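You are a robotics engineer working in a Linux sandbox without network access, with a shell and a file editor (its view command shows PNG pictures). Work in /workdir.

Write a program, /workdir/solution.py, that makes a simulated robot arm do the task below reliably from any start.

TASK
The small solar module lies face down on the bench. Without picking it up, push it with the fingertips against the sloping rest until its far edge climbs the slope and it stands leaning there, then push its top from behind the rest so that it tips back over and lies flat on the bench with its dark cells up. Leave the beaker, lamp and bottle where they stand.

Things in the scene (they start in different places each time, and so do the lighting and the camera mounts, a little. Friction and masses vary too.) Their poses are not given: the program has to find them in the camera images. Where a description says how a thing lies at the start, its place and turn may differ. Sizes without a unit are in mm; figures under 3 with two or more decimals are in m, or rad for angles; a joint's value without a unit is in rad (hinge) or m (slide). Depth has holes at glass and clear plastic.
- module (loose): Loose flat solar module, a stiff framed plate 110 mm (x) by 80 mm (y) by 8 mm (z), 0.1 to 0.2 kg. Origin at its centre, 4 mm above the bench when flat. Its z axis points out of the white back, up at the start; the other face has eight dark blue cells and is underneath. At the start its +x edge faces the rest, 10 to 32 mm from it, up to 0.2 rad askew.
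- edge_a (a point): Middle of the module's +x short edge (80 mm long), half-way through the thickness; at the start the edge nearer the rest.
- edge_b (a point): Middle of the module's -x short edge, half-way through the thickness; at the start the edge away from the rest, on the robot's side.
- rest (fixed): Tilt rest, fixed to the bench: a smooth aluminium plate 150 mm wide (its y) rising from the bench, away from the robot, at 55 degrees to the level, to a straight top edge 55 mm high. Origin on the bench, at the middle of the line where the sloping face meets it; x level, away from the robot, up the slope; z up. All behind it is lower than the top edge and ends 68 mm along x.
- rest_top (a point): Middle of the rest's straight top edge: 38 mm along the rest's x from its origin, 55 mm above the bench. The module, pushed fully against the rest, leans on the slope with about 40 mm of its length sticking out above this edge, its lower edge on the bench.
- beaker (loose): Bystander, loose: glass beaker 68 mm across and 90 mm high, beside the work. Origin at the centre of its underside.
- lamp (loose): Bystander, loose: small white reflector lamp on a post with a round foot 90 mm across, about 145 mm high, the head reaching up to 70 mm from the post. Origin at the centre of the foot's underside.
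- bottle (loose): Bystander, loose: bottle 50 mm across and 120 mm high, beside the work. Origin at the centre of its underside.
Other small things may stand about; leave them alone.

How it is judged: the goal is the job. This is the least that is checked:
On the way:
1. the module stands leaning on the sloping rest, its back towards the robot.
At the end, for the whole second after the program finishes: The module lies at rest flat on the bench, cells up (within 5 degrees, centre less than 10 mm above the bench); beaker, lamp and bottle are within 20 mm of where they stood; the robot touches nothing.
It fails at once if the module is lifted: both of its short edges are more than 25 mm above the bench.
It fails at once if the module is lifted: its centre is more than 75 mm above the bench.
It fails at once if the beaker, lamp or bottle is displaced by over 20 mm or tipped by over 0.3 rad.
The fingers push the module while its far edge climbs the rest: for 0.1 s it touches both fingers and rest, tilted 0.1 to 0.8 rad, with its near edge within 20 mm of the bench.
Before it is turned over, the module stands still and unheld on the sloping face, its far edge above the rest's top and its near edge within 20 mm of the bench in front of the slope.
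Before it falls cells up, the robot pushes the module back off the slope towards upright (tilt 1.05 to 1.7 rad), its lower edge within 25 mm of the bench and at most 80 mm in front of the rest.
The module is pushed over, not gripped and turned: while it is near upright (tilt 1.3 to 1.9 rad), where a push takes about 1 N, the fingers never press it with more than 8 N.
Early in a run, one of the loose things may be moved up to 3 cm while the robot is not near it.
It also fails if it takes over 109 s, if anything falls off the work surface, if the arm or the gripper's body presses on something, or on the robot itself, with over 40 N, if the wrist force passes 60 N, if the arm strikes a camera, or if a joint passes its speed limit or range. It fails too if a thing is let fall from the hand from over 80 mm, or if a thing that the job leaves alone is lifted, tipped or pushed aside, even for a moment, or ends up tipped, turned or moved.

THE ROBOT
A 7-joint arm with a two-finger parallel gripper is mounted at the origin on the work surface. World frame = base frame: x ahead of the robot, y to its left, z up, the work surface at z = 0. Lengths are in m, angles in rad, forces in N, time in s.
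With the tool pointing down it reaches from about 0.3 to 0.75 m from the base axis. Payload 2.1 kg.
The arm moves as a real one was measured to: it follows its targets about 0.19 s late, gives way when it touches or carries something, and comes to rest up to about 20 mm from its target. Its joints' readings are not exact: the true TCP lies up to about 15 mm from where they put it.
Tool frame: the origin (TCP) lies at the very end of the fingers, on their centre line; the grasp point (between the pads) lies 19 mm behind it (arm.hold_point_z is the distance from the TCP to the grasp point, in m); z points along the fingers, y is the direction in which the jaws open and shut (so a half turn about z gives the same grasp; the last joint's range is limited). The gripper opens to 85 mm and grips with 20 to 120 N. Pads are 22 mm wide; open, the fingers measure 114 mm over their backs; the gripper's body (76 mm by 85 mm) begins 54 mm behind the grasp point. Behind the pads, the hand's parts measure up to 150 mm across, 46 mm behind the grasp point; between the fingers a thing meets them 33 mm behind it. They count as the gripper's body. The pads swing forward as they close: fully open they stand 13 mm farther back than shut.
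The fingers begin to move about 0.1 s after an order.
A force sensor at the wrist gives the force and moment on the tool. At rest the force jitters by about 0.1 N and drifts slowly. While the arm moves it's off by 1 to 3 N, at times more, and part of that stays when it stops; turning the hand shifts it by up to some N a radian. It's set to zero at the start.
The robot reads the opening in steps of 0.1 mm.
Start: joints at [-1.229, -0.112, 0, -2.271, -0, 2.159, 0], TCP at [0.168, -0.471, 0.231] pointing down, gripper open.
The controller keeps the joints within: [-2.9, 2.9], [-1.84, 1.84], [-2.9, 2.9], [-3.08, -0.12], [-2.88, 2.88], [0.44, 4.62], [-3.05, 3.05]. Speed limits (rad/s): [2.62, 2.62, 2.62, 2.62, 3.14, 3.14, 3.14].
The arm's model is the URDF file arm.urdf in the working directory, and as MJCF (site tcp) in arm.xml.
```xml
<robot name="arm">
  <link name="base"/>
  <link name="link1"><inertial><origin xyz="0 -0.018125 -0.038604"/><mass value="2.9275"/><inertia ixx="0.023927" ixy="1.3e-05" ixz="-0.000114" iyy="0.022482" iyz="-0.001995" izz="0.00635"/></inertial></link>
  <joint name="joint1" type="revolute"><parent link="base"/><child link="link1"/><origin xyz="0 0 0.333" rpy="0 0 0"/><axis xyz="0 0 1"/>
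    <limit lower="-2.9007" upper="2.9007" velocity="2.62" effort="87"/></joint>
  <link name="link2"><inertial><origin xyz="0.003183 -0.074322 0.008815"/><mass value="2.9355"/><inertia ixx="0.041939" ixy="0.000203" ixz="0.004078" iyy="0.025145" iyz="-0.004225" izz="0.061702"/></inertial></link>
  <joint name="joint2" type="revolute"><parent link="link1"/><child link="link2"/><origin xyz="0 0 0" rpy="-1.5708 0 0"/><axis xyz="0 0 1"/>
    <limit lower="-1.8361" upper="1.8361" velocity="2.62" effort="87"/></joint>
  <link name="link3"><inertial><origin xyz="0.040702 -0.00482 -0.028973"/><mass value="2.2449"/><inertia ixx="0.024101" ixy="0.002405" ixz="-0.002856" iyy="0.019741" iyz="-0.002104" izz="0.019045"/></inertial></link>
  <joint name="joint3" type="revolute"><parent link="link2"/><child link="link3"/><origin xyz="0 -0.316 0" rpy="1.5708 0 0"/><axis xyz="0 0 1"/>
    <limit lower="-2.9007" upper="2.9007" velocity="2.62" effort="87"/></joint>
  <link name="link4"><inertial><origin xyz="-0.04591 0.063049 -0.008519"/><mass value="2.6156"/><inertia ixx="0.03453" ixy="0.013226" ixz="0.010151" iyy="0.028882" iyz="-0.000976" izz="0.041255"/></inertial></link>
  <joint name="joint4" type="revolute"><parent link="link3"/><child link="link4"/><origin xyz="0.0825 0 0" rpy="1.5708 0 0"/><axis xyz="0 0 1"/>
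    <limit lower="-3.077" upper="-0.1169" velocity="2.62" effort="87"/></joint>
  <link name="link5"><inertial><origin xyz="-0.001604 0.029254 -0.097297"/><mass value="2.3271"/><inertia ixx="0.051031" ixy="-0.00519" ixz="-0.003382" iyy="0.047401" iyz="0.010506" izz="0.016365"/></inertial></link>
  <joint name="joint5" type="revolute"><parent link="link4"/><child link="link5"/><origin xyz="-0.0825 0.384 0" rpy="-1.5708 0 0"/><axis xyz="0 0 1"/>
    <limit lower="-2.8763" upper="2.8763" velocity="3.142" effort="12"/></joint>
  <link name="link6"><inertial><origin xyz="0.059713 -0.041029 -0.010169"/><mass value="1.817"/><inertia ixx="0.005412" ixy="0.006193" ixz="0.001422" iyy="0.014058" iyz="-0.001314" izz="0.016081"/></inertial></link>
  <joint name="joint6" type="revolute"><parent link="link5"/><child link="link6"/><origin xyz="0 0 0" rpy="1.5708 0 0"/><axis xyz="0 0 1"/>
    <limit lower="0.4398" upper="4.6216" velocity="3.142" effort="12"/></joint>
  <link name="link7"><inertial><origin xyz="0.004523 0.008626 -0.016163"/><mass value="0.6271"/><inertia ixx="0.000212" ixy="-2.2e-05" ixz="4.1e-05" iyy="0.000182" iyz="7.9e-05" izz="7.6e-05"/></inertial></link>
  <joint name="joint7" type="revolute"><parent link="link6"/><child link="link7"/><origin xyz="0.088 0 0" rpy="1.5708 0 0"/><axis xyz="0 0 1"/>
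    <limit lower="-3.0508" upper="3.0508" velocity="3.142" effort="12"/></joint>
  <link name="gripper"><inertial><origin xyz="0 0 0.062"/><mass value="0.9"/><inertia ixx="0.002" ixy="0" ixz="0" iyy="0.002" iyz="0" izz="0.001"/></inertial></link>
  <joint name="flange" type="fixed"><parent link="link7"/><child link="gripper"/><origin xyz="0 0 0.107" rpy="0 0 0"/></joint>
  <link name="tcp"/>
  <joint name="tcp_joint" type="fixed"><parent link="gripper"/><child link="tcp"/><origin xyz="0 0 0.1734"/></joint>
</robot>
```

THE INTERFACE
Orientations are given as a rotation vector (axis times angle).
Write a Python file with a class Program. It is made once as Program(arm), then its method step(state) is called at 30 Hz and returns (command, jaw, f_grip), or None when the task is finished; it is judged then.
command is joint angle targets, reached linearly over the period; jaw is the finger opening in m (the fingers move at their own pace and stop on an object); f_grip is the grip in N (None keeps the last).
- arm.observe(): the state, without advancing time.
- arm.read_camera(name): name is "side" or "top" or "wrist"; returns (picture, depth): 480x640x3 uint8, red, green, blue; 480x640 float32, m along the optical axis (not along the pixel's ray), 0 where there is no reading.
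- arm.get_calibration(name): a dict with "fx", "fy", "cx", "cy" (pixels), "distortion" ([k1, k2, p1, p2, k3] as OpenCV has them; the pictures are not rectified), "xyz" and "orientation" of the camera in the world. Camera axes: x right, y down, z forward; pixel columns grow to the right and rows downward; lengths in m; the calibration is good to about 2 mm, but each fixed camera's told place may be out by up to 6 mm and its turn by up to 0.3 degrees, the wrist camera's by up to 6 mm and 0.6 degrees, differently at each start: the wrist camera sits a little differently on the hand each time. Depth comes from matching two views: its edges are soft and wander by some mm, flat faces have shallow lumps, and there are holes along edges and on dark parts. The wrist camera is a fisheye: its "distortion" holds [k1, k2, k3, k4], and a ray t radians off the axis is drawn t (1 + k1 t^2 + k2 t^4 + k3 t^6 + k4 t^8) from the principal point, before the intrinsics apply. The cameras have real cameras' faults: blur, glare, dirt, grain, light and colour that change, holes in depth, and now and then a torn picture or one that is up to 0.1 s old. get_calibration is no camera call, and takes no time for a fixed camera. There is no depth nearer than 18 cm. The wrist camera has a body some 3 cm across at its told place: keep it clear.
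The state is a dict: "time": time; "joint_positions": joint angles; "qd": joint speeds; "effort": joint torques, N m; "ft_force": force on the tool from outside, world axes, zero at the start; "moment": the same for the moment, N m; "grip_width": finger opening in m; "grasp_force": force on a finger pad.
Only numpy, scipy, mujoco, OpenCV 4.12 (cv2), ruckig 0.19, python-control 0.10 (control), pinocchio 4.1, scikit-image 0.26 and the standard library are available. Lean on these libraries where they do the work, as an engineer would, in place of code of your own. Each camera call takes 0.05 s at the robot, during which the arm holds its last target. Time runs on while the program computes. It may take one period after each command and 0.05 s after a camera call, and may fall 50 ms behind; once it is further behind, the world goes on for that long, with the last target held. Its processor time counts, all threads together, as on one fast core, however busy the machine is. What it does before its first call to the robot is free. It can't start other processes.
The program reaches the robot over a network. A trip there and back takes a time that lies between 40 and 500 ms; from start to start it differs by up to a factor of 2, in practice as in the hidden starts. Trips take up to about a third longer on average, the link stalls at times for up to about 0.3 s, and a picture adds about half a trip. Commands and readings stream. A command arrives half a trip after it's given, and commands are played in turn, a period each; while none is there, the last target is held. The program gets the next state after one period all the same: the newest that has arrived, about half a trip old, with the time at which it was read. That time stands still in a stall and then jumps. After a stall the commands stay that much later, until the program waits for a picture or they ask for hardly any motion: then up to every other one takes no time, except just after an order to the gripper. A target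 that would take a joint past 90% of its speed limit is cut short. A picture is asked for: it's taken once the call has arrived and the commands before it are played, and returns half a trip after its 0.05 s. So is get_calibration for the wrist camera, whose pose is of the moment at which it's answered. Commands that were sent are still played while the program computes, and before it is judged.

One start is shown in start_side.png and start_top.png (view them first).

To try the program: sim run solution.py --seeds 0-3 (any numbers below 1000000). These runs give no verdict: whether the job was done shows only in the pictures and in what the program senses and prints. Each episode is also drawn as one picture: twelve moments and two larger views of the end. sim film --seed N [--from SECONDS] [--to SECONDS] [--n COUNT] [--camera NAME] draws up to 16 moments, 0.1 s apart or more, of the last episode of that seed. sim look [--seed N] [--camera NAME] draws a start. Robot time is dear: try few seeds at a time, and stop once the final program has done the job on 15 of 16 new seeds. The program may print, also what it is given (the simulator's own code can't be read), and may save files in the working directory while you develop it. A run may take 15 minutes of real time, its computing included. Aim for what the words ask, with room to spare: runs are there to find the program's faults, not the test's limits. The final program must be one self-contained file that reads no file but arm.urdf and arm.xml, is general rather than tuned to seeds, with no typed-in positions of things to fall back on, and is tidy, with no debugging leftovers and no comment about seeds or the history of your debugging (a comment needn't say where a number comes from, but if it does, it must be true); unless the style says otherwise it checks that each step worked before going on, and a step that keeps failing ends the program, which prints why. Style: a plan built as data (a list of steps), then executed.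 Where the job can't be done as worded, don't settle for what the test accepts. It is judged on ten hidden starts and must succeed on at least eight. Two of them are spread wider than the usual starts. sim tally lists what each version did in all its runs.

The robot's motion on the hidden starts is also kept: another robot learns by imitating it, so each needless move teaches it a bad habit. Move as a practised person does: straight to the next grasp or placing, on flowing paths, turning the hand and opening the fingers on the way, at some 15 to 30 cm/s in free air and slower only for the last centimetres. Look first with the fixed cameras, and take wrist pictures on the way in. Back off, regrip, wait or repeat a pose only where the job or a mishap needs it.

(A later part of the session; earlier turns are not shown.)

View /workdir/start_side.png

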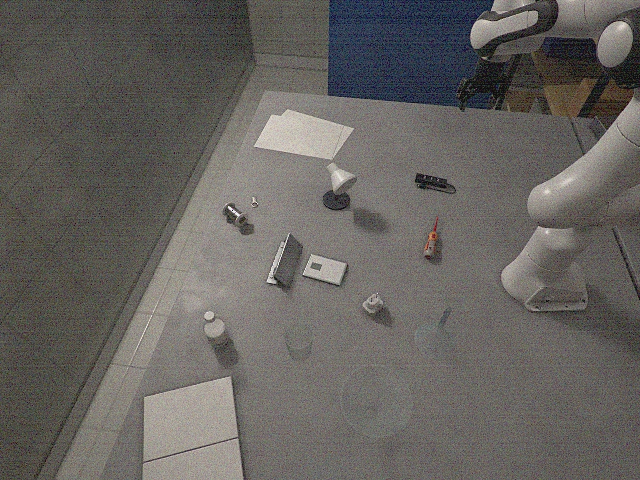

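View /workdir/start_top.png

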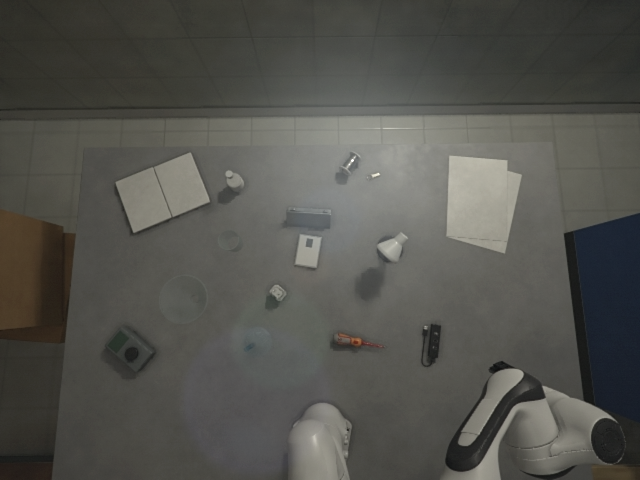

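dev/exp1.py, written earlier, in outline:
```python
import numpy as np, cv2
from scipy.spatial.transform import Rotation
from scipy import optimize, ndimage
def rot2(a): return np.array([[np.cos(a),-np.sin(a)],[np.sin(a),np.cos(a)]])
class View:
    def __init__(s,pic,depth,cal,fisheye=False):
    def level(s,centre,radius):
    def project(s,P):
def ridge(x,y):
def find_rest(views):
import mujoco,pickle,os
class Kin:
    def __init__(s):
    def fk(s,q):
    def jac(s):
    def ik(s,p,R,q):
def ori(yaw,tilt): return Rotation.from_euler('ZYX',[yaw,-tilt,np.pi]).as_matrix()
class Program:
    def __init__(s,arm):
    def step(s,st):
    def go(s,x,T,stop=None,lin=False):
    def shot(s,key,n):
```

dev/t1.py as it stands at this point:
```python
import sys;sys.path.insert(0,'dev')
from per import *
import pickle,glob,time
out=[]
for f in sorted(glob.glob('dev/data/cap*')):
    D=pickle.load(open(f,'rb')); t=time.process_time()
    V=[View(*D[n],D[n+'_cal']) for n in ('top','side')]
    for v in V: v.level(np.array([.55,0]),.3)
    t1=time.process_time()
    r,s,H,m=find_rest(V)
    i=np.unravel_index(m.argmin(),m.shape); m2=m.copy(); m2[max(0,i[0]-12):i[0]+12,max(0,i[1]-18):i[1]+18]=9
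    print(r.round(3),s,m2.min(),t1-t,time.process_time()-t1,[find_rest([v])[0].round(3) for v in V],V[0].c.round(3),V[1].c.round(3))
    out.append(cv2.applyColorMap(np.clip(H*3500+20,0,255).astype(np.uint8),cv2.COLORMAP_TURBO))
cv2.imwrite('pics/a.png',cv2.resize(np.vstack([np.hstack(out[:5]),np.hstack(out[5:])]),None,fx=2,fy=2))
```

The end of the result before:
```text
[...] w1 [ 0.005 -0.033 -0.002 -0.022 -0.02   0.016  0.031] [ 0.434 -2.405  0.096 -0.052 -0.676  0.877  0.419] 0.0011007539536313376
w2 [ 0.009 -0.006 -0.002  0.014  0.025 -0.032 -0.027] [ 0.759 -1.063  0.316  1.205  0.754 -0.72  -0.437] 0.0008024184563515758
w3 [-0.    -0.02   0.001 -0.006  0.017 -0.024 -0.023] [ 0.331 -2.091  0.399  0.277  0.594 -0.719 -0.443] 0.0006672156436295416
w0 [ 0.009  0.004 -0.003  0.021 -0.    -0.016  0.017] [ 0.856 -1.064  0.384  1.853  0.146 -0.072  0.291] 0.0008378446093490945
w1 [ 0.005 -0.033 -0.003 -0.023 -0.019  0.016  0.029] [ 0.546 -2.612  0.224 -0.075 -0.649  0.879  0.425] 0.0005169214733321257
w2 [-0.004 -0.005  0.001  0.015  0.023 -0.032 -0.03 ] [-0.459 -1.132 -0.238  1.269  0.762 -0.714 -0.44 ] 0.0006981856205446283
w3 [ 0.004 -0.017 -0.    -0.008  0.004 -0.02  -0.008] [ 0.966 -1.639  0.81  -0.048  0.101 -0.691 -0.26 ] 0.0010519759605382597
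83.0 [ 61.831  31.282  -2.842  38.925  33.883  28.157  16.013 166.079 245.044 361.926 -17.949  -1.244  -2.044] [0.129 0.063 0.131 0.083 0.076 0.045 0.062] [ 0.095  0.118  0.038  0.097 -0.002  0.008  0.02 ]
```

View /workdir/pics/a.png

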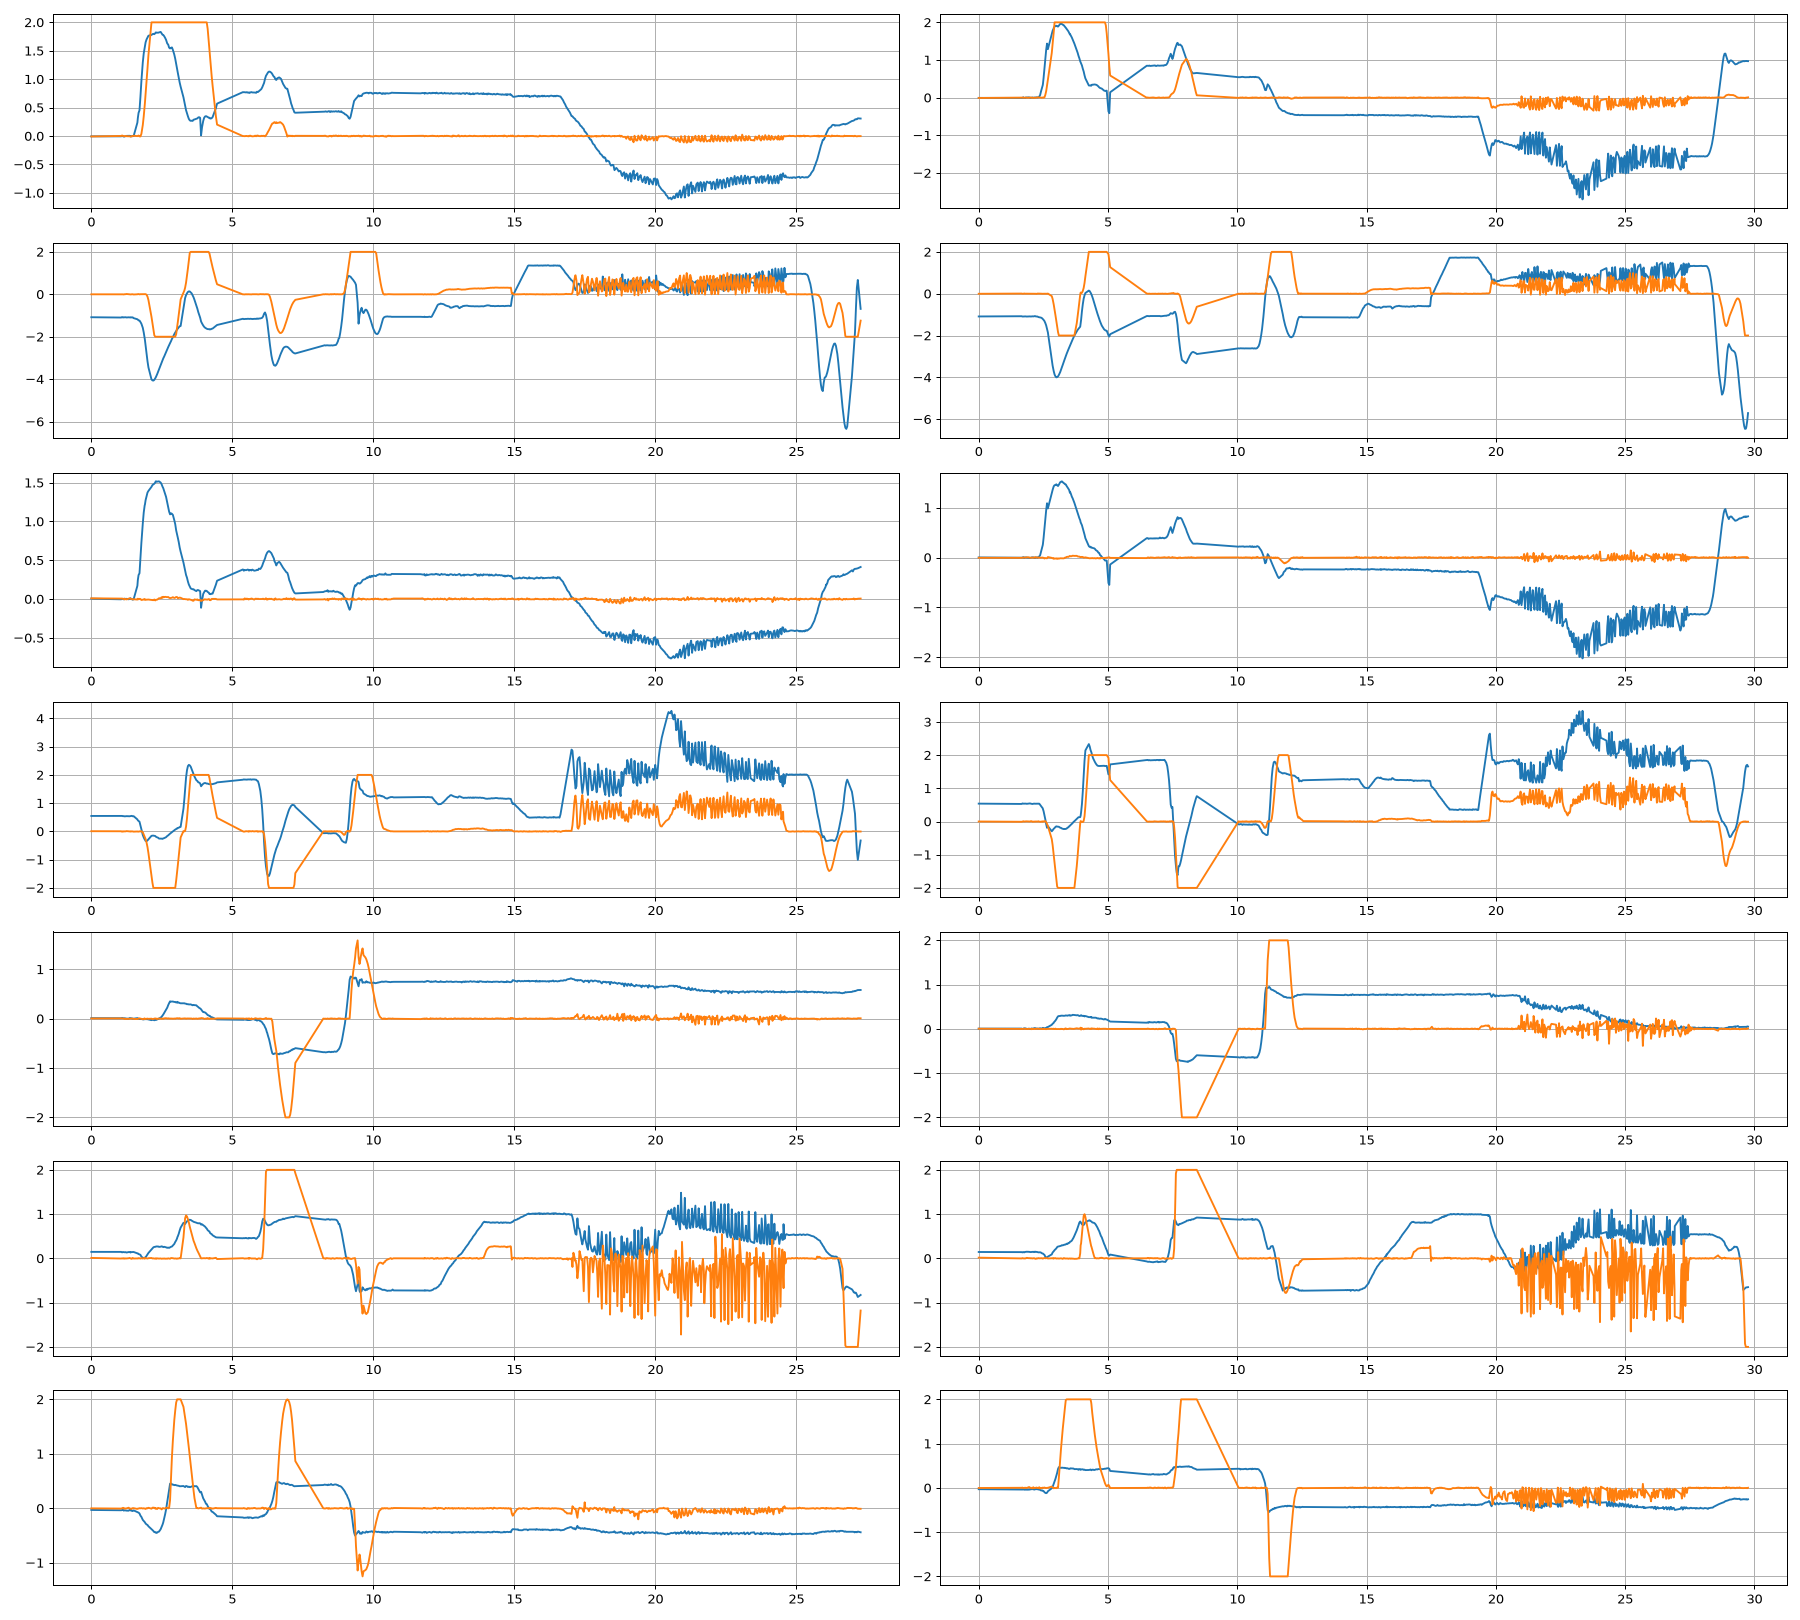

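```bash
cd /workdir; cat > dev/id2.py <<'E'
import sys;sys.path.insert(0,'dev')
from exp1 import *
np.set_printoptions(precision=3,suppress=True,linewidth=160)
k=Kin()
def grav(q):
    k.d.qpos[:]=q;k.d.qvel[:]=0;mujoco.mj_forward(k.m,k.d);return k.d.qfrc_bias.copy()
S=[]
for j in range(2):
    D,L=pickle.load(open(f'dev/data/exp_{j}.pkl','rb'))
    Q=np.array([l[1] for l in L])
    S.append((L[0][0],np.array([-1.229, -0.112, 0, -2.271, -0, 2.159, 0.])))
    for i,l in enumerate(L):
        if i>25 and np.abs(Q[i-26:i+1]-Q[i]).max()<1e-6 and np.abs(l[0]['qd']).max()<.004 and i%3==0: S.append((l[0],Q[i]))
    for w in ('w0','w1','w2','w3'):
        st=D[w][3]; i=np.searchsorted([l[0]['time'] for l in L],st['time']-.3)-1; S.append((st,Q[i]))
for back in (0,.1,.1734):
  for gm in (0,1):
    A=[];B=[]
    for st,qt in S:
        q=st['joint_positions'];g=grav(q);J=np.zeros((6,7));R=k.d.site_xmat[0].reshape(3,3)
        mujoco.mj_jac(k.m,k.d,J[:3],J[3:],k.d.site_xpos[0]-back*R[:,2],k.m.nbody-1);e=qt-q
        A.append(np.c_[np.diag(e),J[:3].T@J[:3]@e,J[3:].T@J[3:]@e,gm*9.81*J[2],gm*J[3:].T@np.cross(R[:,0],[0,0,9.81]),gm*J[3:].T@np.cross(R[:,1],[0,0,9.81])]);B.append(st['effort']-g)
    A=np.vstack(A);B=np.hstack(B); x=np.linalg.lstsq(A,B,rcond=None)[0];print(back,len(B)/7,x,(A@x-B).reshape(-1,7).std(0),(A@x-B).reshape(-1,7).mean(0))
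E
python dev/id2.py
```

```text
0 20.0 [ 56.517  46.032  14.952  14.669  30.159  26.494  18.546 286.756 -10.024   0.      0.      0.   ] [0.121 0.134 0.123 0.251 0.081 0.207 0.081] [0.064 0.152 0.019 0.053 0.011 0.064 0.021]
0 20.0 [ 64.511  50.523 -11.7    18.469  30.733  28.123  18.351 234.105  -9.215   0.074  -0.013   0.006] [0.128 0.131 0.142 0.231 0.073 0.167 0.079] [ 0.055  0.029  0.009  0.078 -0.004 -0.052  0.018]
0.1 20.0 [ 45.343  36.705  41.686  16.393  32.788  26.469  14.431 360.184   3.208   0.      0.      0.   ] [0.062 0.085 0.061 0.118 0.04  0.114 0.042] [0.034 0.083 0.004 0.083 0.009 0.056 0.021]
0.1 20.0 [ 45.268  37.217  41.146  17.088  33.14   26.935  14.233 359.664   3.965   0.032  -0.012   0.005] [0.06  0.082 0.06  0.112 0.04  0.106 0.04 ] [ 0.037  0.051  0.007  0.082  0.003 -0.033  0.019]
0.1734 20.0 [ 40.953  30.594  48.594  21.608  34.118  25.584  11.245 390.809  13.458   0.      0.      0.   ] [0.029 0.032 0.032 0.054 0.014 0.015 0.019] [-0.005  0.058 -0.016  0.078  0.005  0.031  0.022]
0.1734 20.0 [ 39.332  29.895  52.924  21.83   34.251  25.665  10.913 400.753  14.527   0.013  -0.008   0.001] [0.025 0.03  0.028 0.046 0.018 0.009 0.017] [-0.003  0.052 -0.011  0.074  0.007 -0.021  0.021]
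```

```bash
cd /workdir; cat > dev/id3.py <<'E'
import sys;sys.path.insert(0,'dev')
from exp1 import *
import matplotlib; matplotlib.use('Agg'); import matplotlib.pyplot as plt
np.set_printoptions(precision=3,suppress=True,linewidth=160)
k=Kin(); fig,ax=plt.subplots(3,4,figsize=(20,14)); ax=ax.ravel()
for j in range(2):
    D,L=pickle.load(open(f'dev/data/exp_{j}.pkl','rb'))
    t,i=np.unique([l[0]['time'] for l in L],return_index=True); S=[L[a][0] for a in i]
    qd=np.array([s['qd'] for s in S]); qdd=np.gradient(qd,t,axis=0); R=[]
    for s,a in zip(S,qdd):
        k.d.qpos[:]=s['joint_positions'];k.d.qvel[:]=s['qd'];k.d.qacc[:]=a;mujoco.mj_inverse(k.m,k.d)
        J=np.zeros((6,7));mujoco.mj_jac(k.m,k.d,J[:3],J[3:],k.d.site_xpos[0]-.12*k.d.site_xmat[0].reshape(3,3)[:,2],k.m.nbody-1)
        R.append(s['effort']-k.d.qfrc_inverse-J[2]*9.81*.25)
    R=np.array(R); ok=np.array([np.linalg.norm(s['ft_force'])<3.5 for s in S])&((t<14.8+2.5*j)|(t>25.8+2.6*j))
    print(R[0])
    for a in range(7): ax[a].plot(qd[ok,a],R[ok,a],'.');ax[a].grid(True)
    v=View(*D['w0'][:3],True); r=D['rest']; v.level(r[:2]-[.08,0],.2); print(v.c)
    P=v.points; l=(P[:,:2]-r[:2])@rot2(r[2]); m=(np.abs(l)<.2).all(1)
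    ax[8+2*j].scatter(l[m,0],l[m,1],c=P[m,2],s=12,vmin=-.005,vmax=.06,cmap='turbo')
    m&=np.abs(l[:,1])<.03; ax[9+2*j].plot(l[m,0],P[m,2],'.');ax[9+2*j].grid();ax[9+2*j].set_ylim(-.01,.08)
plt.tight_layout();plt.savefig('pics/a.png',dpi=90)
q=L[500][1];k.fk(q);Jt=k.jac();J=np.zeros((6,7));mujoco.mj_jac(k.m,k.d,J[:3],J[3:],k.d.site_xpos[0]-.1734*k.d.site_xmat[0].reshape(3,3)[:,2],k.m.nbody-1)
K=np.diag([40,30,50,25,35,25,10.])+J.T@np.diag([400]*3+[15]*3)@J;print(1e3*Jt@np.linalg.solve(K,Jt[:3].T))
E
python dev/id3.py
```

View /workdir/pics/a.png

```text
[-0.006  0.144  0.004 -0.559  0.011 -0.066 -0.03 ]
[ 0.026 -0.024  0.005]
[-0.006  0.136  0.001 -0.567  0.005 -0.069 -0.03 ]
[ 0.022 -0.031  0.008]
[[ 2.747  0.003  0.796]
 [ 0.003  2.59   0.014]
 [ 0.796  0.014  1.799]
 [ 0.065  2.23   0.039]
 [-5.958 -0.065 -2.249]
 [-0.012  0.702 -0.   ]]
```

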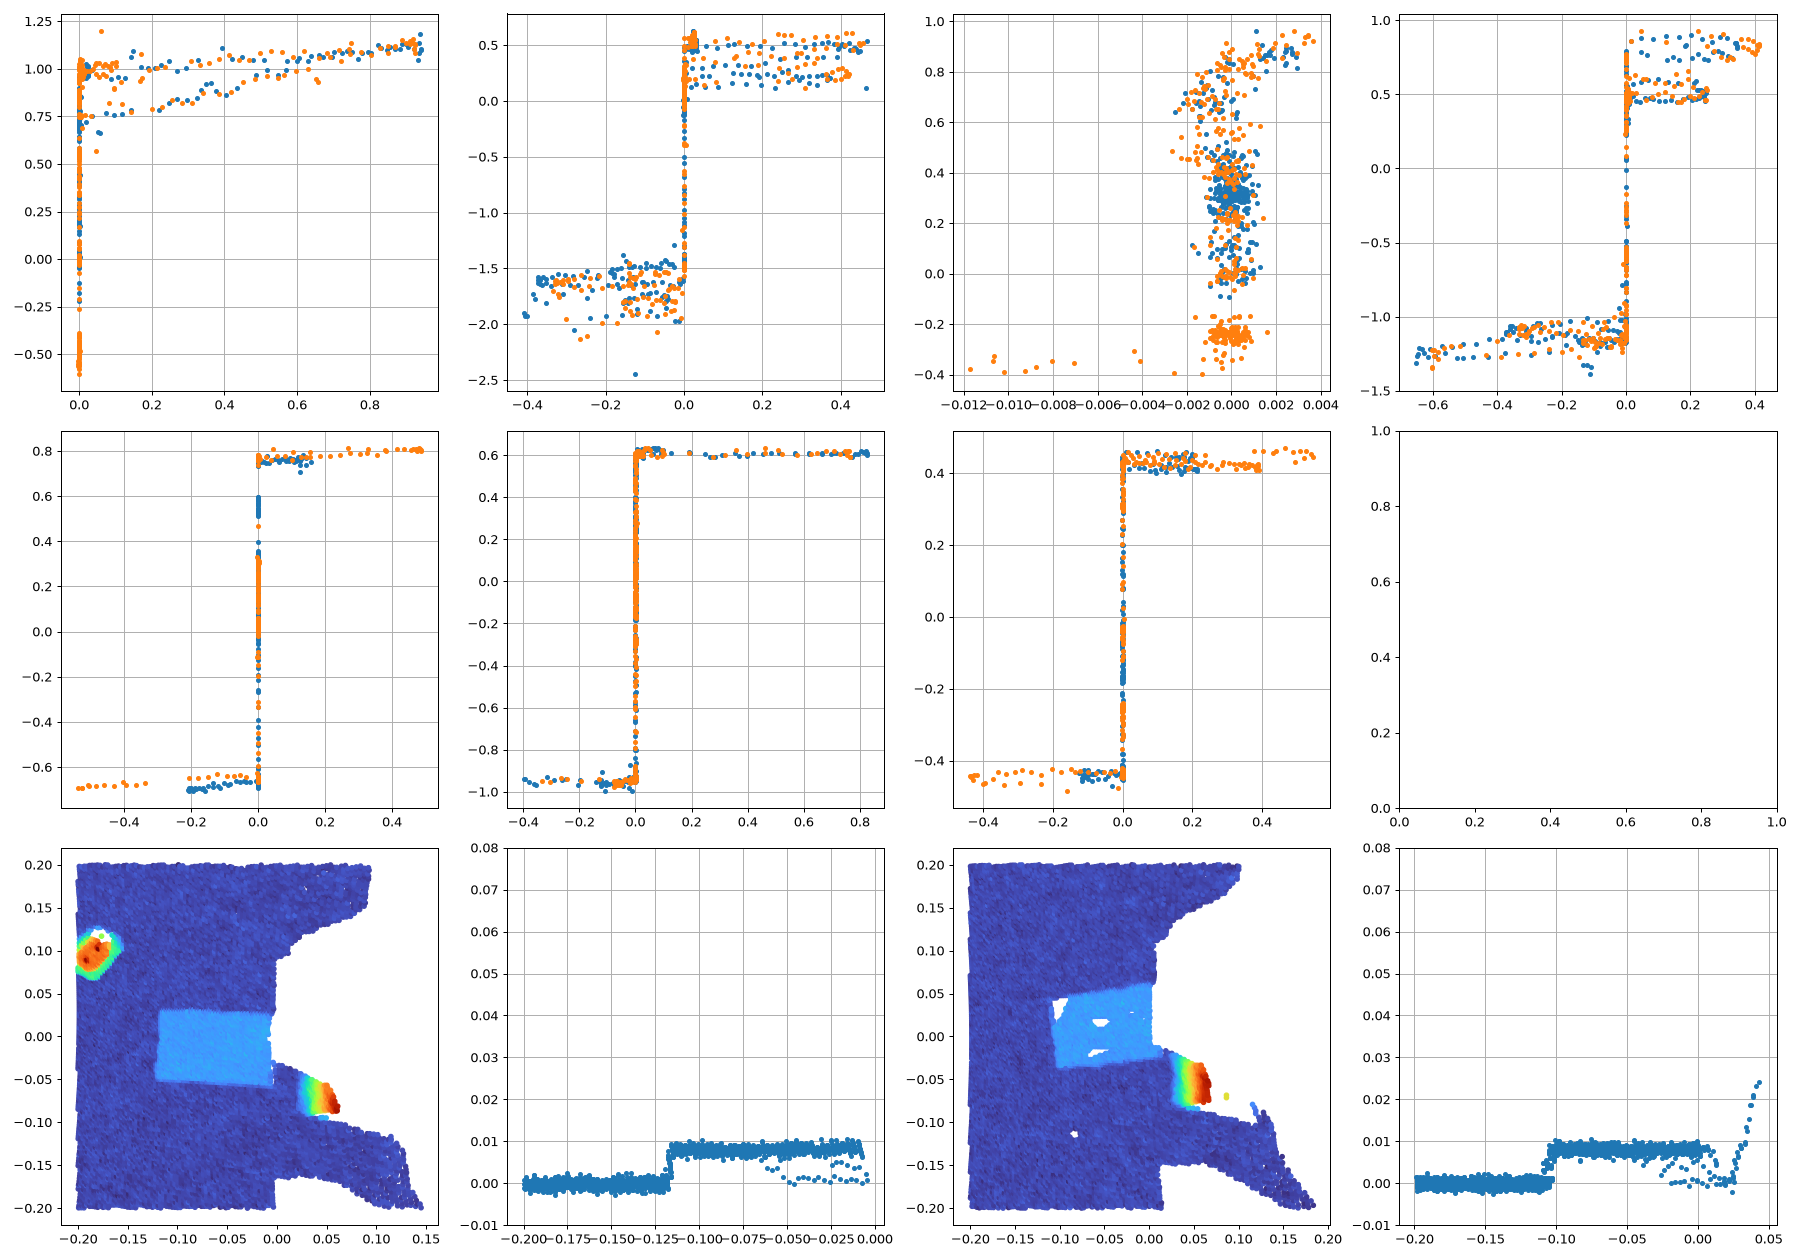

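```bash
cd /workdir; cat > solution.py <<'E'
"""Turn a solar module cells up by pushing it up a sloping rest and tipping it back.

The job is the list PLAN at the end of this file. Every step checks its own result
and names the step to go back to if it fails.

Most positions are in the rest's frame: x level and up the slope, y along the rest,
z up from the bench. A hand pose is (x, y, z, yaw, lean), where lean swings the
fingertips away from the robot.
"""
from collections import Counter, deque
from dataclasses import dataclass
from typing import Callable

import cv2
import mujoco
import numpy as np
from scipy import interpolate, ndimage, optimize
from scipy.spatial.transform import Rotation

PERIOD = 1 / 30
TRIES = 3

# The things.
LENGTH, WIDTH, THICK = 0.110, 0.080, 0.008
SLOPE = np.radians(55)
REST_HEIGHT, REST_WIDTH = 0.055, 0.150
REST_RUN = REST_HEIGHT / np.tan(SLOPE)

# The hand.
PAD_HALF = 0.011
JAW_OPEN = 0.085
JAW_PUSH = 0.036                # two spread fingertips keep the module square
TIP_SETBACK = 0.002             # how far the tips stand behind the TCP at JAW_PUSH
GRIP = 20.0
HOME_X = -PAD_HALF - THICK * np.sin(SLOPE)      # the TCP with the module fully up

# The moves.
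FREE_SPEED = 0.27
ACCELERATION = 0.6
LOOK_AT = (-0.065, 0.0, 0.22)   # above all bystanders, the slope in view of the wrist
STANDOFF = 0.016                # between fingers and module before a push
SKIM = 0.002                    # fingertips above the bench while they push
UPRIGHT_REACH = 0.765           # farther out the hand has to lean
FORCE_LIMIT = 25.0


class StepFailed(Exception):
    """A step's check did not pass; `resume` overrides the step to go back to."""

    def __init__(self, reason, resume=None):
        super().__init__(reason)
        self.resume = resume


def turn(angle):
    return np.array([[np.cos(angle), -np.sin(angle), 0],
                     [np.sin(angle), np.cos(angle), 0],
                     [0, 0, 1]])


@dataclass
class Frame:
    """A level frame on the bench."""
    origin: np.ndarray
    yaw: float

    def to_world(self, points):
        return np.asarray(points) @ turn(self.yaw).T + self.origin

    def to_local(self, points):
        return (np.asarray(points) - self.origin) @ turn(self.yaw)

    def pose(self, x, y, z, yaw=0.0, lean=0.0):
        return np.r_[self.to_world([x, y, z]), self.yaw + yaw, lean]


# ---------------------------------------------------------------------- seeing

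class View:
    """One picture with its depth, as points in the world."""

    def __init__(self, picture, depth, lens, position, rotation, fisheye=False):
        self.picture, self.depth = picture, depth
        self.position, self.rotation = np.asarray(position), rotation
        self.matrix = np.array([[lens["fx"], 0, lens["cx"]], [0, lens["fy"], lens["cy"]], [0, 0, 1]])
        self.distortion = np.asarray(lens["distortion"], float)
        rows, cols = 2 * np.array(np.nonzero(depth[::2, ::2] > 0))
        if len(rows) < 2000:
            raise StepFailed("the picture has hardly any depth")
        pixels = np.c_[cols, rows].astype(np.float32)[:, None]
        rays = (cv2.fisheye if fisheye else cv2).undistortPoints(pixels, self.matrix, self.distortion)
        self.cloud = np.c_[rays[:, 0], np.ones(len(rows))] * depth[rows, cols, None]

    @property
    def points(self):
        return self.cloud @ self.rotation.T + self.position

    def bench_plane(self, centre, radius):
        """(a, b, c) of the bench as seen: z = a x + b y + c."""
        points = self.points[::3]
        points = points[(np.abs(points[:, :2] - centre) < radius).all(1) & (np.abs(points[:, 2]) < 0.08)]
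        if len(points) < 300:
            raise StepFailed("the bench is not in view")
        terms = np.c_[points[:, :2], np.ones(len(points))]
        plane = np.array([0, 0, np.median(points[:, 2])])
        for tolerance in (0.015, 0.008, 0.005, 0.004):
            near = np.abs(terms @ plane - points[:, 2]) < tolerance
            plane = np.linalg.lstsq(terms[near], points[near, 2], rcond=None)[0]
        return plane

    def rescale_to_bench(self, centre, radius):
        """Take out a fixed camera's depth bias, so that the bench lies at z = 0."""
        plane = self.bench_plane(centre, radius)
        bench = self.points[:, :2] @ plane[:2] + plane[2]
        self.cloud *= (self.position[2] / (self.position[2] - bench))[:, None]

    def level_about(self, tcp):
        """Turn a wrist view about the TCP until the bench is level.

        Returns that turn and the height of the bench.
        """
        a, b, c = self.bench_plane(tcp[:2], 0.22)
        normal = np.array([-a, -b, 1]) / np.linalg.norm([a, b, 1])
        levelling = Rotation.from_rotvec(np.cross(normal, [0, 0, 1])).as_matrix()
        self.position = tcp + levelling @ (self.position - tcp)
        self.rotation = levelling @ self.rotation
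        return levelling, tcp[2] - normal @ (tcp - [0, 0, c])

    def project(self, points):
        """Fisheye pixel rows, columns and depths of world points."""
        x, y, z = np.moveaxis((points - self.position) @ self.rotation, -1, 0)
        radius = np.hypot(x, y) + 1e-9
        angle = np.arctan2(radius, z)
        scale = np.polyval(np.r_[self.distortion[::-1], 1], angle ** 2) * angle / radius
        cols = np.clip(self.matrix[0, 0] * scale * x + self.matrix[0, 2], 0, 639)
        rows = np.clip(self.matrix[1, 1] * scale * y + self.matrix[1, 2], 0, 479)
        return np.rint(rows).astype(int), np.rint(cols).astype(int), z


def find_rest(views):
    """Match the rest's ridge against a height map of the bench within reach."""
    cell, corner, shape, half = 0.005, np.array([0.25, -0.5]), (140, 200), 24
    points = np.vstack([view.points for view in views])
    points = points[points[:, 2] > -0.03]
    extent = np.c_[corner, corner + cell * np.array(shape)]
    count, total = (ndimage.gaussian_filter(
        np.histogram2d(points[:, 0], points[:, 1], shape, extent, weights=weights)[0], 1)
        for weights in (None, np.minimum(points[:, 2], 0.12)))
    heights = np.float32(total / (count + 0.02))

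    grid = np.stack(np.mgrid[-half:half + 1, -half:half + 1], -1) * cell
    matches = []
    for yaw in np.arange(-1.2, 1.21, 0.06):
        x, y = np.moveaxis(grid @ turn(yaw)[:2, :2], -1, 0)
        ridge = np.where(x < REST_RUN, x * np.tan(SLOPE), 0.8 * REST_HEIGHT)
        ridge = ndimage.gaussian_filter(ridge * ((x > 0) & (x < 0.05) & (np.abs(y) < REST_WIDTH / 2)), 1.2)
        mask = (np.abs(y) < 0.1) & (x > -0.04) & (x < 0.09)
        misfit = cv2.matchTemplate(heights, np.float32(ridge), cv2.TM_SQDIFF, mask=np.float32(mask))
        matches.append((misfit.min() / np.sum(ridge ** 2), yaw, np.unravel_index(misfit.argmin(), misfit.shape)))
    misfit, yaw, index = min(matches)
    if misfit > 0.3:
        raise StepFailed("nothing on the bench has the shape of the rest")
    return Frame(np.r_[corner + (np.array(index) + half + 0.5) * cell, 0], yaw)


def refine_rest(view, rest):
    """Fit the frame to the slope in a wrist view; keep it if too little shows."""
    x, y, z = rest.to_local(view.points).T
    foot = x - z / np.tan(SLOPE)
    on_slope = (z > 0.013) & (z < 0.048) & (np.abs(foot) < 0.045) & (np.abs(y) < 0.11)
    foot, y = foot[on_slope], y[on_slope]
    if len(y) < 60:
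        return rest
    fit = optimize.least_squares(lambda p: p[0] + p[1] * y - foot, [np.median(foot), 0],
                                 loss="cauchy", f_scale=0.001)
    left, right = np.percentile(y[np.argsort(np.abs(fit.fun))[:int(0.9 * len(y))]], [99, 1])
    if left - right < 0.06:
        return Frame(rest.to_world([np.median(foot), 0, 0]), rest.yaw)
    middle = (left + right) / 2 if left - right > 0.9 * REST_WIDTH else 0.0
    return Frame(rest.to_world([fit.x[0] + fit.x[1] * middle, middle, 0]), rest.yaw - np.arctan(fit.x[1]))


def resting_tilt(x):
    """The module's tilt when its near edge is on the bench at x."""
    gap = np.clip(-x, 0, LENGTH)
    on_top_edge = np.arctan2(REST_HEIGHT, REST_RUN + gap)
    on_slope = SLOPE - np.arcsin(gap * np.sin(SLOPE) / LENGTH)
    return np.where(np.hypot(REST_HEIGHT, REST_RUN + gap) < LENGTH, on_top_edge, on_slope)


def upper_face(poses, spots):
    """Where spots (along, across) of the upper face lie, for poses (x, y, yaw, tilt)."""
    x, y, yaw, tilt = np.atleast_2d(poses).T[..., None]
    along, across = spots.T
    ahead = along * np.cos(tilt) - THICK * np.sin(tilt)
    return np.stack([x + ahead * np.cos(yaw) - across * np.sin(yaw),
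                     y + ahead * np.sin(yaw) + across * np.cos(yaw),
                     along * np.sin(tilt) + THICK * np.cos(tilt)], -1)


def outline(margin, count):
    """Spots (along, across) on four lines that run `margin` outside the module's edges."""
    share, one = np.linspace(-0.42, 0.42, count), np.ones(count)
    ends = [np.c_[side * (LENGTH / 2 + margin) * one, share * WIDTH] for side in (-1, 1)]
    sides = [np.c_[share * LENGTH, side * (WIDTH / 2 + margin) * one] for side in (-1, 1)]
    return np.vstack(ends + sides) + [LENGTH / 2, 0]


@dataclass
class Module:
    """The middle of the near edge's underside, in the rest's frame, and how it lies."""
    x: float
    y: float
    yaw: float
    tilt: float
    cells_up: bool

    @property
    def flat(self):
        return self.tilt < np.radians(5)

    @property
    def leaning(self):
        return self.tilt > 0.75


def find_module(view, rest):
    """Fit the module's outline, flat or leaning, to the depth and brightness of a wrist view."""
    brightness = np.log(cv2.GaussianBlur(np.float32(view.picture).mean(2), (0, 0), 1.0) + 5)

    def sample(poses, spots):
        rows, cols, expected = view.project(rest.to_world(upper_face(poses, spots)))
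        depth = view.depth[rows, cols]
        on_face = np.where(depth > 0, np.exp(-((depth - expected) / 0.005) ** 2), 0.5)
        return on_face, brightness[rows, cols]

    def score(poses, margin, count):
        face_in, bright_in = sample(poses, outline(-margin, count))
        face_out, bright_out = sample(poses, outline(margin, count))
        contrast = np.tanh((bright_in - bright_out) / 0.15).reshape(-1, 4, count).mean(2)
        return (face_in - face_out).mean(1) + np.abs(contrast).mean(1)

    grid = np.mgrid[-0.2:0.005:0.006, -0.072:0.073:0.008, -0.48:0.49:0.12].reshape(3, -1).T
    poses = np.c_[grid, resting_tilt(grid[:, 0])]
    pose = poses[score(poses, 0.007, 5).argmax()]
    steps = np.mgrid[-2:3, -2:3, -2:3, -1:2].reshape(4, -1).T * [0.003, 0.003, 0.04, 0.04]
    for shrink, margin in ((1, 0.005), (0.6, 0.004), (0.3, 0.003)):
        poses = pose + shrink * steps
        poses[:, 3] = np.maximum(poses[:, 3], 0)
        pose = poses[score(poses, margin, 10).argmax()]

    quality = score(pose, 0.005, 10)[0]
    inside, around = (np.median(sample(pose, outline(margin, 20))[1]) for margin in (-0.015, 0.015))
    if quality < 0.8:
        raise StepFailed("the module cannot be made out in front of the rest")
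    return Module(*pose, cells_up=inside < around - 0.15)


# ---------------------------------------------------------------------- moving

class Servo:
    """Joint targets that put the soft arm on a wanted pose.

    The arm acts as a spring and damper in its joints and at its flange. Each target is
    set off by the give that friction, the hand's weight and the motion will cause.
    """
    JOINT_SPRING = np.diag([40, 30, 50, 25, 35, 25, 10])
    FLANGE_SPRING = np.diag([400, 400, 400, 15, 15, 15])
    JOINT_DAMPER = np.diag([4, 6, 5, 5, 3, 2, 1])
    FLANGE_DAMPER = np.diag([37, 37, 37, 2, 2, 2])
    FRICTION = np.array([0.70, 0.95, 0.55, 0.82, 0.66, 0.72, 0.40])
    BIAS = np.array([0.2, -0.6, 0.2, -0.25, 0.05, -0.17, 0.0])
    EXTRA_WEIGHT = 2.45
    MOVING = [0, 1, 3, 4, 5, 6]     # joint 3 stays put, which keeps the elbow up

    def __init__(self, joints):
        self.model = mujoco.MjModel.from_xml_path("arm.xml")
        self.data = mujoco.MjData(self.model)
        self.joints = np.array(joints)
        self.speeds, self.sliding, self.offset = np.zeros((3, 7))
        self.levelling = np.eye(3)  # turns the hand's attitude as read into the true one
        position, rotation = self.forward(self.joints)
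        self.pose = np.r_[position, np.arctan2(rotation[1, 0], rotation[0, 0]), 0]
        self.trim = np.eye(3)

    def forward(self, joints):
        self.data.qpos[:] = joints
        mujoco.mj_kinematics(self.model, self.data)
        mujoco.mj_comPos(self.model, self.data)
        return self.data.site_xpos[0].copy(), self.data.site_xmat[0].reshape(3, 3).copy()

    def jacobian(self, point):
        jacobian = np.zeros((6, 7))
        mujoco.mj_jac(self.model, self.data, jacobian[:3], jacobian[3:], point, self.model.nbody - 1)
        return jacobian

    def inverse(self, position, rotation):
        joints = self.joints.copy()
        for _ in range(8):
            reached, attitude = self.forward(joints)
            error = np.r_[position - reached, Rotation.from_matrix(rotation @ attitude.T).as_rotvec()]
            if np.abs(error).max() < 1e-5:
                break
            jacobian = self.jacobian(reached)[:, self.MOVING]
            joints[self.MOVING] += jacobian.T @ np.linalg.solve(jacobian @ jacobian.T + 1e-4 * np.eye(6), error)
        low, high = self.model.jnt_range.T
        joints = np.clip(joints, low + 0.08, high - 0.08)
        return self.joints + np.clip(joints - self.joints, -1.5 * PERIOD, 1.5 * PERIOD)

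    def target(self, pose):
        self.pose = pose
        self.trim += 0.15 * (self.levelling - self.trim)
        attitude = Rotation.from_euler("ZYX", [pose[3], -pose[4], np.pi]).as_matrix()
        joints = self.inverse(pose[:3], self.trim.T @ attitude)
        speeds = (joints - self.joints) / PERIOD
        self.sliding = np.clip(self.sliding + speeds * PERIOD / 0.001, -1, 1)

        tcp, _ = self.forward(joints)
        flange = self.data.xpos[-1]
        jacobian = self.jacobian(flange)
        inertia = np.zeros(7)
        mujoco.mj_makeM(self.model, self.data)
        mujoco.mj_mulM(self.model, self.data, inertia, (speeds - self.speeds) / PERIOD)
        torque = (self.BIAS + self.FRICTION * self.sliding + inertia
                  + self.EXTRA_WEIGHT * self.jacobian(0.7 * flange + 0.3 * tcp)[2]
                  + (self.JOINT_DAMPER + jacobian.T @ self.FLANGE_DAMPER @ jacobian) @ speeds)
        give = np.linalg.solve(self.JOINT_SPRING + jacobian.T @ self.FLANGE_SPRING @ jacobian, torque)
        self.offset += 0.45 * (give - self.offset)
        self.joints, self.speeds = joints, speeds
        return joints + self.offset


def flowing_path(corners, speed_at):
    """Poses, one per period, along a spline that rounds the corners of a polygon.

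    speed_at gives the speed limit for each of an array of positions.
    """
    degree = min(2, len(corners) - 1)
    knots = np.r_[[0] * degree, np.linspace(0, 1, len(corners) - degree + 1), [1] * degree]
    poses = interpolate.BSpline(knots, np.array(corners), degree)(np.linspace(0, 1, 500))
    legs = np.diff(poses, axis=0) * [1, 1, 1, 0.2, 0.2]
    lengths = np.linalg.norm(legs, axis=1) + 1e-9
    bend = np.linalg.norm(np.diff(legs / lengths[:, None], axis=0), axis=1) / lengths[1:]
    limits = np.minimum(np.r_[0, np.sqrt(ACCELERATION / (bend + 1e-6)), 0], speed_at(poses[:, :3])) ** 2
    gain = 2 * ACCELERATION * np.r_[0, np.cumsum(lengths)]
    speeding_up = np.minimum.accumulate(limits - gain) + gain
    slowing_down = np.minimum.accumulate((limits + gain)[::-1])[::-1] - gain
    speeds = np.sqrt(np.maximum(np.minimum(speeding_up, slowing_down), 1e-10))
    times = np.r_[0, np.cumsum(2 * lengths / (speeds[1:] + speeds[:-1]))]
    ticks = np.clip(np.arange(-2 * PERIOD, times[-1] + 3 * PERIOD, PERIOD), 0, times[-1])
    return ndimage.uniform_filter1d(interpolate.make_interp_spline(times, poses, k=1)(ticks), 5,
                                    axis=0, mode="nearest")


# --------------------------------------------------------------------- the job

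class Program:
    def __init__(self, arm):
        self.arm = arm
        self.state = arm.observe()
        self.servo = Servo(self.state["joint_positions"])
        self.jaw = JAW_OPEN
        self.forces = deque([np.zeros(3)], maxlen=4)
        self.force_zero = np.zeros(3)
        self.rest = None
        self.rest_refined = False
        self.module = None

        self.wrist_lens = arm.get_calibration("wrist")
        tcp, attitude = self.servo.forward(arm.observe()["joint_positions"])
        self.wrist_position = attitude.T @ (self.wrist_lens["xyz"] - tcp)
        self.wrist_rotation = attitude.T @ Rotation.from_rotvec(self.wrist_lens["orientation"]).as_matrix()
        self.poses = self.execute(PLAN)

    def step(self, state):
        if state["time"] > self.state["time"]:
            self.forces.append(np.asarray(state["ft_force"]))
        self.state = state
        pose = next(self.poses, None)
        return None if pose is None else (self.servo.target(pose), self.jaw, GRIP)

    def execute(self, plan):
        """Run the steps in turn, going back after a failure, until done or out of tries."""
        names = [step.name for step in plan]
        failures = Counter()
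        index = 0
        while index < len(plan):
            step = plan[index]
            try:
                yield from step.action(self) or ()
                index += 1
            except StepFailed as failure:
                failures[step.name] += 1
                print(f"Step '{step.name}' failed: {failure}.")
                if failures[step.name] == TRIES:
                    print(f"Giving up: '{step.name}' failed {TRIES} times.")
                    yield from self.withdraw()
                    return
                index = names.index(failure.resume or step.resume)
        print("Done: the module lies flat with its cells up.")

    # Sensing.

    def tcp(self):
        """The TCP as read, in the rest's frame."""
        return self.rest.to_local(self.servo.forward(self.state["joint_positions"])[0])

    def velocity(self):
        position, _ = self.servo.forward(self.state["joint_positions"])
        return self.servo.jacobian(position)[:3] @ self.state["qd"] @ turn(self.rest.yaw)

    def force(self):
        return (np.mean(self.forces, axis=0) - self.force_zero) @ turn(self.rest.yaw)

    def wrist_view(self):
        """A levelled wrist view, the turn that levelled it and the bench's height in it."""
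        picture, depth = self.arm.read_camera("wrist")
        state = self.arm.observe()
        self.force_zero = np.asarray(state["ft_force"])
        tcp, attitude = self.servo.forward(state["joint_positions"])
        view = View(picture, depth, self.wrist_lens, tcp + attitude @ self.wrist_position,
                    attitude @ self.wrist_rotation, fisheye=True)
        return (view, *view.level_about(tcp))

    def see_module(self):
        """Find the module from where the hand is; a spoilt picture is taken again."""
        for tries_left in reversed(range(TRIES)):
            try:
                view, levelling, bench = self.wrist_view()
                rest = Frame(np.r_[self.rest.origin[:2], bench], self.rest.yaw)
                if not self.rest_refined:
                    rest = refine_rest(view, rest)
                module = find_module(view, rest)
            except StepFailed:
                if not tries_left:
                    raise
            else:
                if not self.rest_refined:
                    self.rest, self.servo.levelling, self.rest_refined = rest, levelling, True
                return module

    # Moving.

    def move(self, corners, speed=lambda x, y, z: FREE_SPEED, until=None):
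        """Flow through the corners; returns whether `until` cut the move short."""
        for pose in flowing_path([self.servo.pose, *corners], lambda points: speed(*self.rest.to_local(points).T)):
            yield pose
            if until and until():
                return True
        return False

    def hold(self, seconds, until=None):
        for _ in range(round(seconds / PERIOD)):
            yield self.servo.pose
            if until and until():
                return True
        return False

    def feel_along(self, corners, speed, until):
        """A move that should end on a contact, which is felt a network trip late."""
        def stop():
            if np.linalg.norm(self.force()) > FORCE_LIMIT:
                raise StepFailed("the fingers ran into something")
            return until()
        return (yield from self.move(corners, speed, stop)) or (yield from self.hold(0.8, stop))

    def way_up(self):
        """Corners that lead straight up from the work, clear of the module's edge."""
        x, y, z = self.tcp()
        if z > 0.15:
            return []
        if z > 0.03:
            return [self.rest.pose(x, y, 0.18, lean=self.servo.pose[4])]
        return [self.rest.pose(x - 0.015, y, z + SKIM), self.rest.pose(x - 0.015, y, 0.18)]

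    def withdraw(self):
        if self.rest is not None and self.way_up():
            yield from self.move(self.way_up())

    def lean_for(self, x, y):
        """The lean that the hand needs to reach a spot."""
        return np.clip((np.hypot(*self.rest.to_world([x, y, 0])[:2]) - UPRIGHT_REACH) / 0.23, 0, 0.4)

    def top_corner(self, tilt):
        """x and z of the module's upper edge on the cells' side, as it turns on its lower edge."""
        return self.module.x + LENGTH * np.cos(tilt), LENGTH * np.sin(tilt)

    # The steps.

    def survey(self):
        views = []
        for name in ("top", "side"):
            lens = self.arm.get_calibration(name)
            views.append(View(*self.arm.read_camera(name), lens, lens["xyz"],
                              Rotation.from_rotvec(lens["orientation"]).as_matrix()))
            views[-1].rescale_to_bench(centre=np.array([0.55, 0]), radius=0.3)
        self.rest = find_rest(views)

    def look(self):
        self.jaw = JAW_OPEN
        yield from self.move([*self.way_up(), self.rest.pose(*LOOK_AT)])
        yield from self.hold(0.2)
        self.module = self.see_module()
        if self.module.cells_up:
            raise StepFailed("the cells are already up", resume="check cells up")

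    def touch_down(self):
        module, self.jaw = self.module, JAW_PUSH
        back = STANDOFF + PAD_HALF + THICK * np.sin(module.tilt)
        x, y = module.x - back * np.cos(module.yaw), module.y - back * np.sin(module.yaw)
        touched = yield from self.feel_along(
            [self.rest.pose(x, y, z, module.yaw) for z in (0.09, 0.02, -0.025)],
            speed=lambda x, y, z: np.interp(z, [-0.008, 0.0, 0.01, 0.05], [0.008, 0.025, 0.03, FREE_SPEED]),
            until=lambda: self.tcp()[2] < 0.03 and self.force()[2] > 2.5 and self.velocity()[2] > -0.004)
        if not touched or self.tcp()[2] > 0.015:
            raise StepFailed("the fingertips did not meet the bench where it was seen")
        self.rest.origin[2] += self.tcp()[2]

    def push_up(self):
        x, y, _ = self.tcp()
        yaw, lane = self.module.yaw, self.module.y
        pressed_home = yield from self.feel_along(
            [self.rest.pose(x, y, SKIM, yaw), self.rest.pose(x + 0.01, y, SKIM, yaw),
             self.rest.pose(x + 0.05, lane, SKIM), self.rest.pose(HOME_X + 0.05, lane, SKIM)],
            speed=lambda x, y, z: np.interp(x - HOME_X, [-0.015, 0.005, 0.025], [0.06, 0.025, 0.012]),
            until=lambda: self.tcp()[0] > HOME_X - 0.025 and self.force()[0] < -4 and self.velocity()[0] < 0.004)
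        if not pressed_home:
            raise StepFailed("the module did not come up against the rest")
        self.rest.origin = self.rest.to_world([self.tcp()[0] - HOME_X, 0, 0])
        self.module = Module(0.0, lane, 0.0, SLOPE, cells_up=False)

    def reach_behind(self):
        x, _, z = self.tcp()
        y = self.module.y
        top_x, top_z = self.top_corner(self.module.tilt)
        behind, above = top_x + PAD_HALF + STANDOFF, top_z + 0.04
        lean = self.lean_for(behind, y)
        leaving = [(x - 0.012, y, z + SKIM), (x - 0.012, y, 0.03)] if z < 0.03 else []
        yield from self.move([*(self.rest.pose(*corner) for corner in leaving),
                              self.rest.pose(x + 0.025, y, above, lean=lean / 2),
                              self.rest.pose(behind + 0.004, y, above, lean=lean),
                              self.rest.pose(behind, y, top_z - 0.022, lean=lean)])
        yield from self.hold(0.1)
        module = self.see_module()
        if not module.leaning:
            raise StepFailed("the module does not lean on the rest")
        self.module = module

    def tip_over(self):
        y, lean = self.module.y, self.servo.pose[4]
        arc = []
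        # The fingers rise a little faster than the edge, so that they never press it down.
        for tilt, overlap in zip(np.linspace(self.module.tilt, np.pi / 2, 4), np.linspace(0.019, 0.013, 4)):
            top_x, top_z = self.top_corner(tilt)
            arc.append(self.rest.pose(top_x + PAD_HALF, y, top_z - overlap, lean=lean))
        arc.append(self.rest.pose(self.module.x - 0.035, y, LENGTH - 0.011, lean=lean))
        jammed = yield from self.move(arc, speed=lambda x, y, z: 0.08, until=lambda: np.linalg.norm(self.force()) > 7)
        if jammed:
            raise StepFailed("the module does not give way")

    def check_cells_up(self):
        yield from self.hold(0.5)
        module = self.see_module()
        if not (module.flat and module.cells_up):
            raise StepFailed("the module does not lie flat with its cells up")


@dataclass(frozen=True)
class Step:
    name: str
    action: Callable
    resume: str     # the step to go back to after a failure


PLAN = [
    Step("find the rest", Program.survey, resume="find the rest"),
    Step("find the module", Program.look, resume="find the module"),
    Step("touch down behind it", Program.touch_down, resume="find the module"),
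    Step("push it up the slope", Program.push_up, resume="find the module"),
    Step("reach behind its top", Program.reach_behind, resume="find the module"),
    Step("tip it over", Program.tip_over, resume="find the module"),
    Step("check cells up", Program.check_cells_up, resume="find the module"),
]
E
cat > dev/tail.py <<'E'

import pickle, os
_P=Program
class Program(_P):
    def __init__(s,arm):
        s.log=[]; s.shots=[]; s.tag=''; s.fixed=[]
        def wrap(st):
            def act(p):
                p.tag=st.name; print('%.2f'%p.arm.observe()['time'],st.name, '' if p.rest is None else ('rest',p.rest.origin.round(4).tolist(),round(float(p.rest.yaw),3),'tcp',p.tcp().round(4).tolist()))
                return st.action(p)
            return Step(st.name,act,st.resume)
        PLAN[:]=[wrap(x) for x in PLAN]
        global find_module, find_rest
        fm,fr=find_module,find_rest
        def f(view,rest):
            s.shots.append((s.tag,view.picture,view.depth,s.wrist_lens,view.position,view.rotation,rest.origin.copy(),rest.yaw,s.arm.observe()))
            m=fm(view,rest); print('   module',np.round([m.x,m.y,m.yaw,m.tilt],4).tolist(),m.cells_up,'bench %.4f'%rest.origin[2]); return m
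        def g(views):
            s.fixed=[(v.picture,v.depth,v.matrix,v.position,v.rotation) for v in views]; return fr(views)
        find_module,find_rest=f,g
        super().__init__(arm)
    def step(s,st):
        r=super().step(st)
        if r is None:
            print('level',Rotation.from_matrix(s.servo.levelling).as_rotvec().round(3))
            n=len([f for f in os.listdir('dev/data') if f.startswith('run')]); print('log',n)
            pickle.dump((s.log,s.shots,s.fixed,s.rest.origin,s.rest.yaw),open('dev/data/run_%d.pkl'%n,'wb'))
        else: s.log.append((st,r[0],s.servo.pose.copy(),s.tag,s.servo.joints.copy()))
        return r
E
cat > dev/go.sh <<'E'
cd /workdir; cat solution.py dev/tail.py > dev/logged.py; sim run dev/logged.py --seeds $1
E
cat > dev/t2.py <<'E'
import sys;sys.path.insert(0,'.')
from solution import *
import pickle,time
for j in range(2):
    D,L=pickle.load(open(f'dev/data/exp_{j}.pkl','rb')); r=D['rest']; sv=Servo(L[0][0]['joint_positions']); rest=None
    for w in ('w0','w3'):
        pic,d,c,st=D[w]; t=time.process_time()
        v=View(pic,d,c,c['xyz'],Rotation.from_rotvec(c['orientation']).as_matrix(),True)
        lev,b=v.level_about(sv.forward(st['joint_positions'])[0])
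        if rest is None: rest=refine_rest(v,Frame(np.r_[r[:2],b],r[2]))
        rest.origin[2]=b
        print(r,rest,find_module(v,rest),time.process_time()-t)
q=sv.joints; print(sv.target(sv.pose)-q)
t=time.process_time()
P=flowing_path([sv.pose,rest.pose(*LOOK_AT)],lambda p:.27)
for p in P: sv.target(p)
print(len(P),time.process_time()-t)
E
python dev/t2.py
```

```text
[ 0.6125  0.0225 -0.06  ] Frame(origin=array([0.62302675, 0.02186764, 0.0038589 ]), yaw=np.float64(-0.05999999999999894)) Module(x=np.float64(-0.1361), y=np.float64(-0.004099999999999993), yaw=np.float64(-0.052000000000000005), tilt=np.float64(0.0), cells_up=np.False_) 0.08816808300000001
[ 0.6125  0.0225 -0.06  ] Frame(origin=array([0.62302675, 0.02186764, 0.00527185]), yaw=np.float64(-0.05999999999999894)) Module(x=np.float64(-0.004100000000000002), y=np.float64(-0.0008999999999999861), yaw=np.float64(-0.003999999999999993), tilt=np.float64(0.9519452083422872), cells_up=np.False_) 0.07513146800000015
[ 0.6425 -0.0175 -0.36  ] Frame(origin=array([ 0.65375491, -0.02173638,  0.00595916]), yaw=np.float64(-0.3599999999999992)) Module(x=np.float64(-0.128), y=np.float64(0.008000000000000007), yaw=np.float64(0.144), tilt=np.float64(0.0), cells_up=np.False_) 0.07999801099999981
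[ 0.6425 -0.0175 -0.36  ] Frame(origin=array([ 0.65375491, -0.02173638,  0.00630102]), yaw=np.float64(-0.3599999999999992)) Module(x=np.float64(-0.008000000000000007), y=np.float64(0.013900000000000001), yaw=np.float64(0.03199999999999999), tilt=np.float64(0.920826043617472), cells_up=np.False_) 0.06727554499999999
[ 0.00068596 -0.06225363  0.00058127 -0.0623911  -0.00031142  0.03842278
  0.00110895]
92 0.04255449899999997
```

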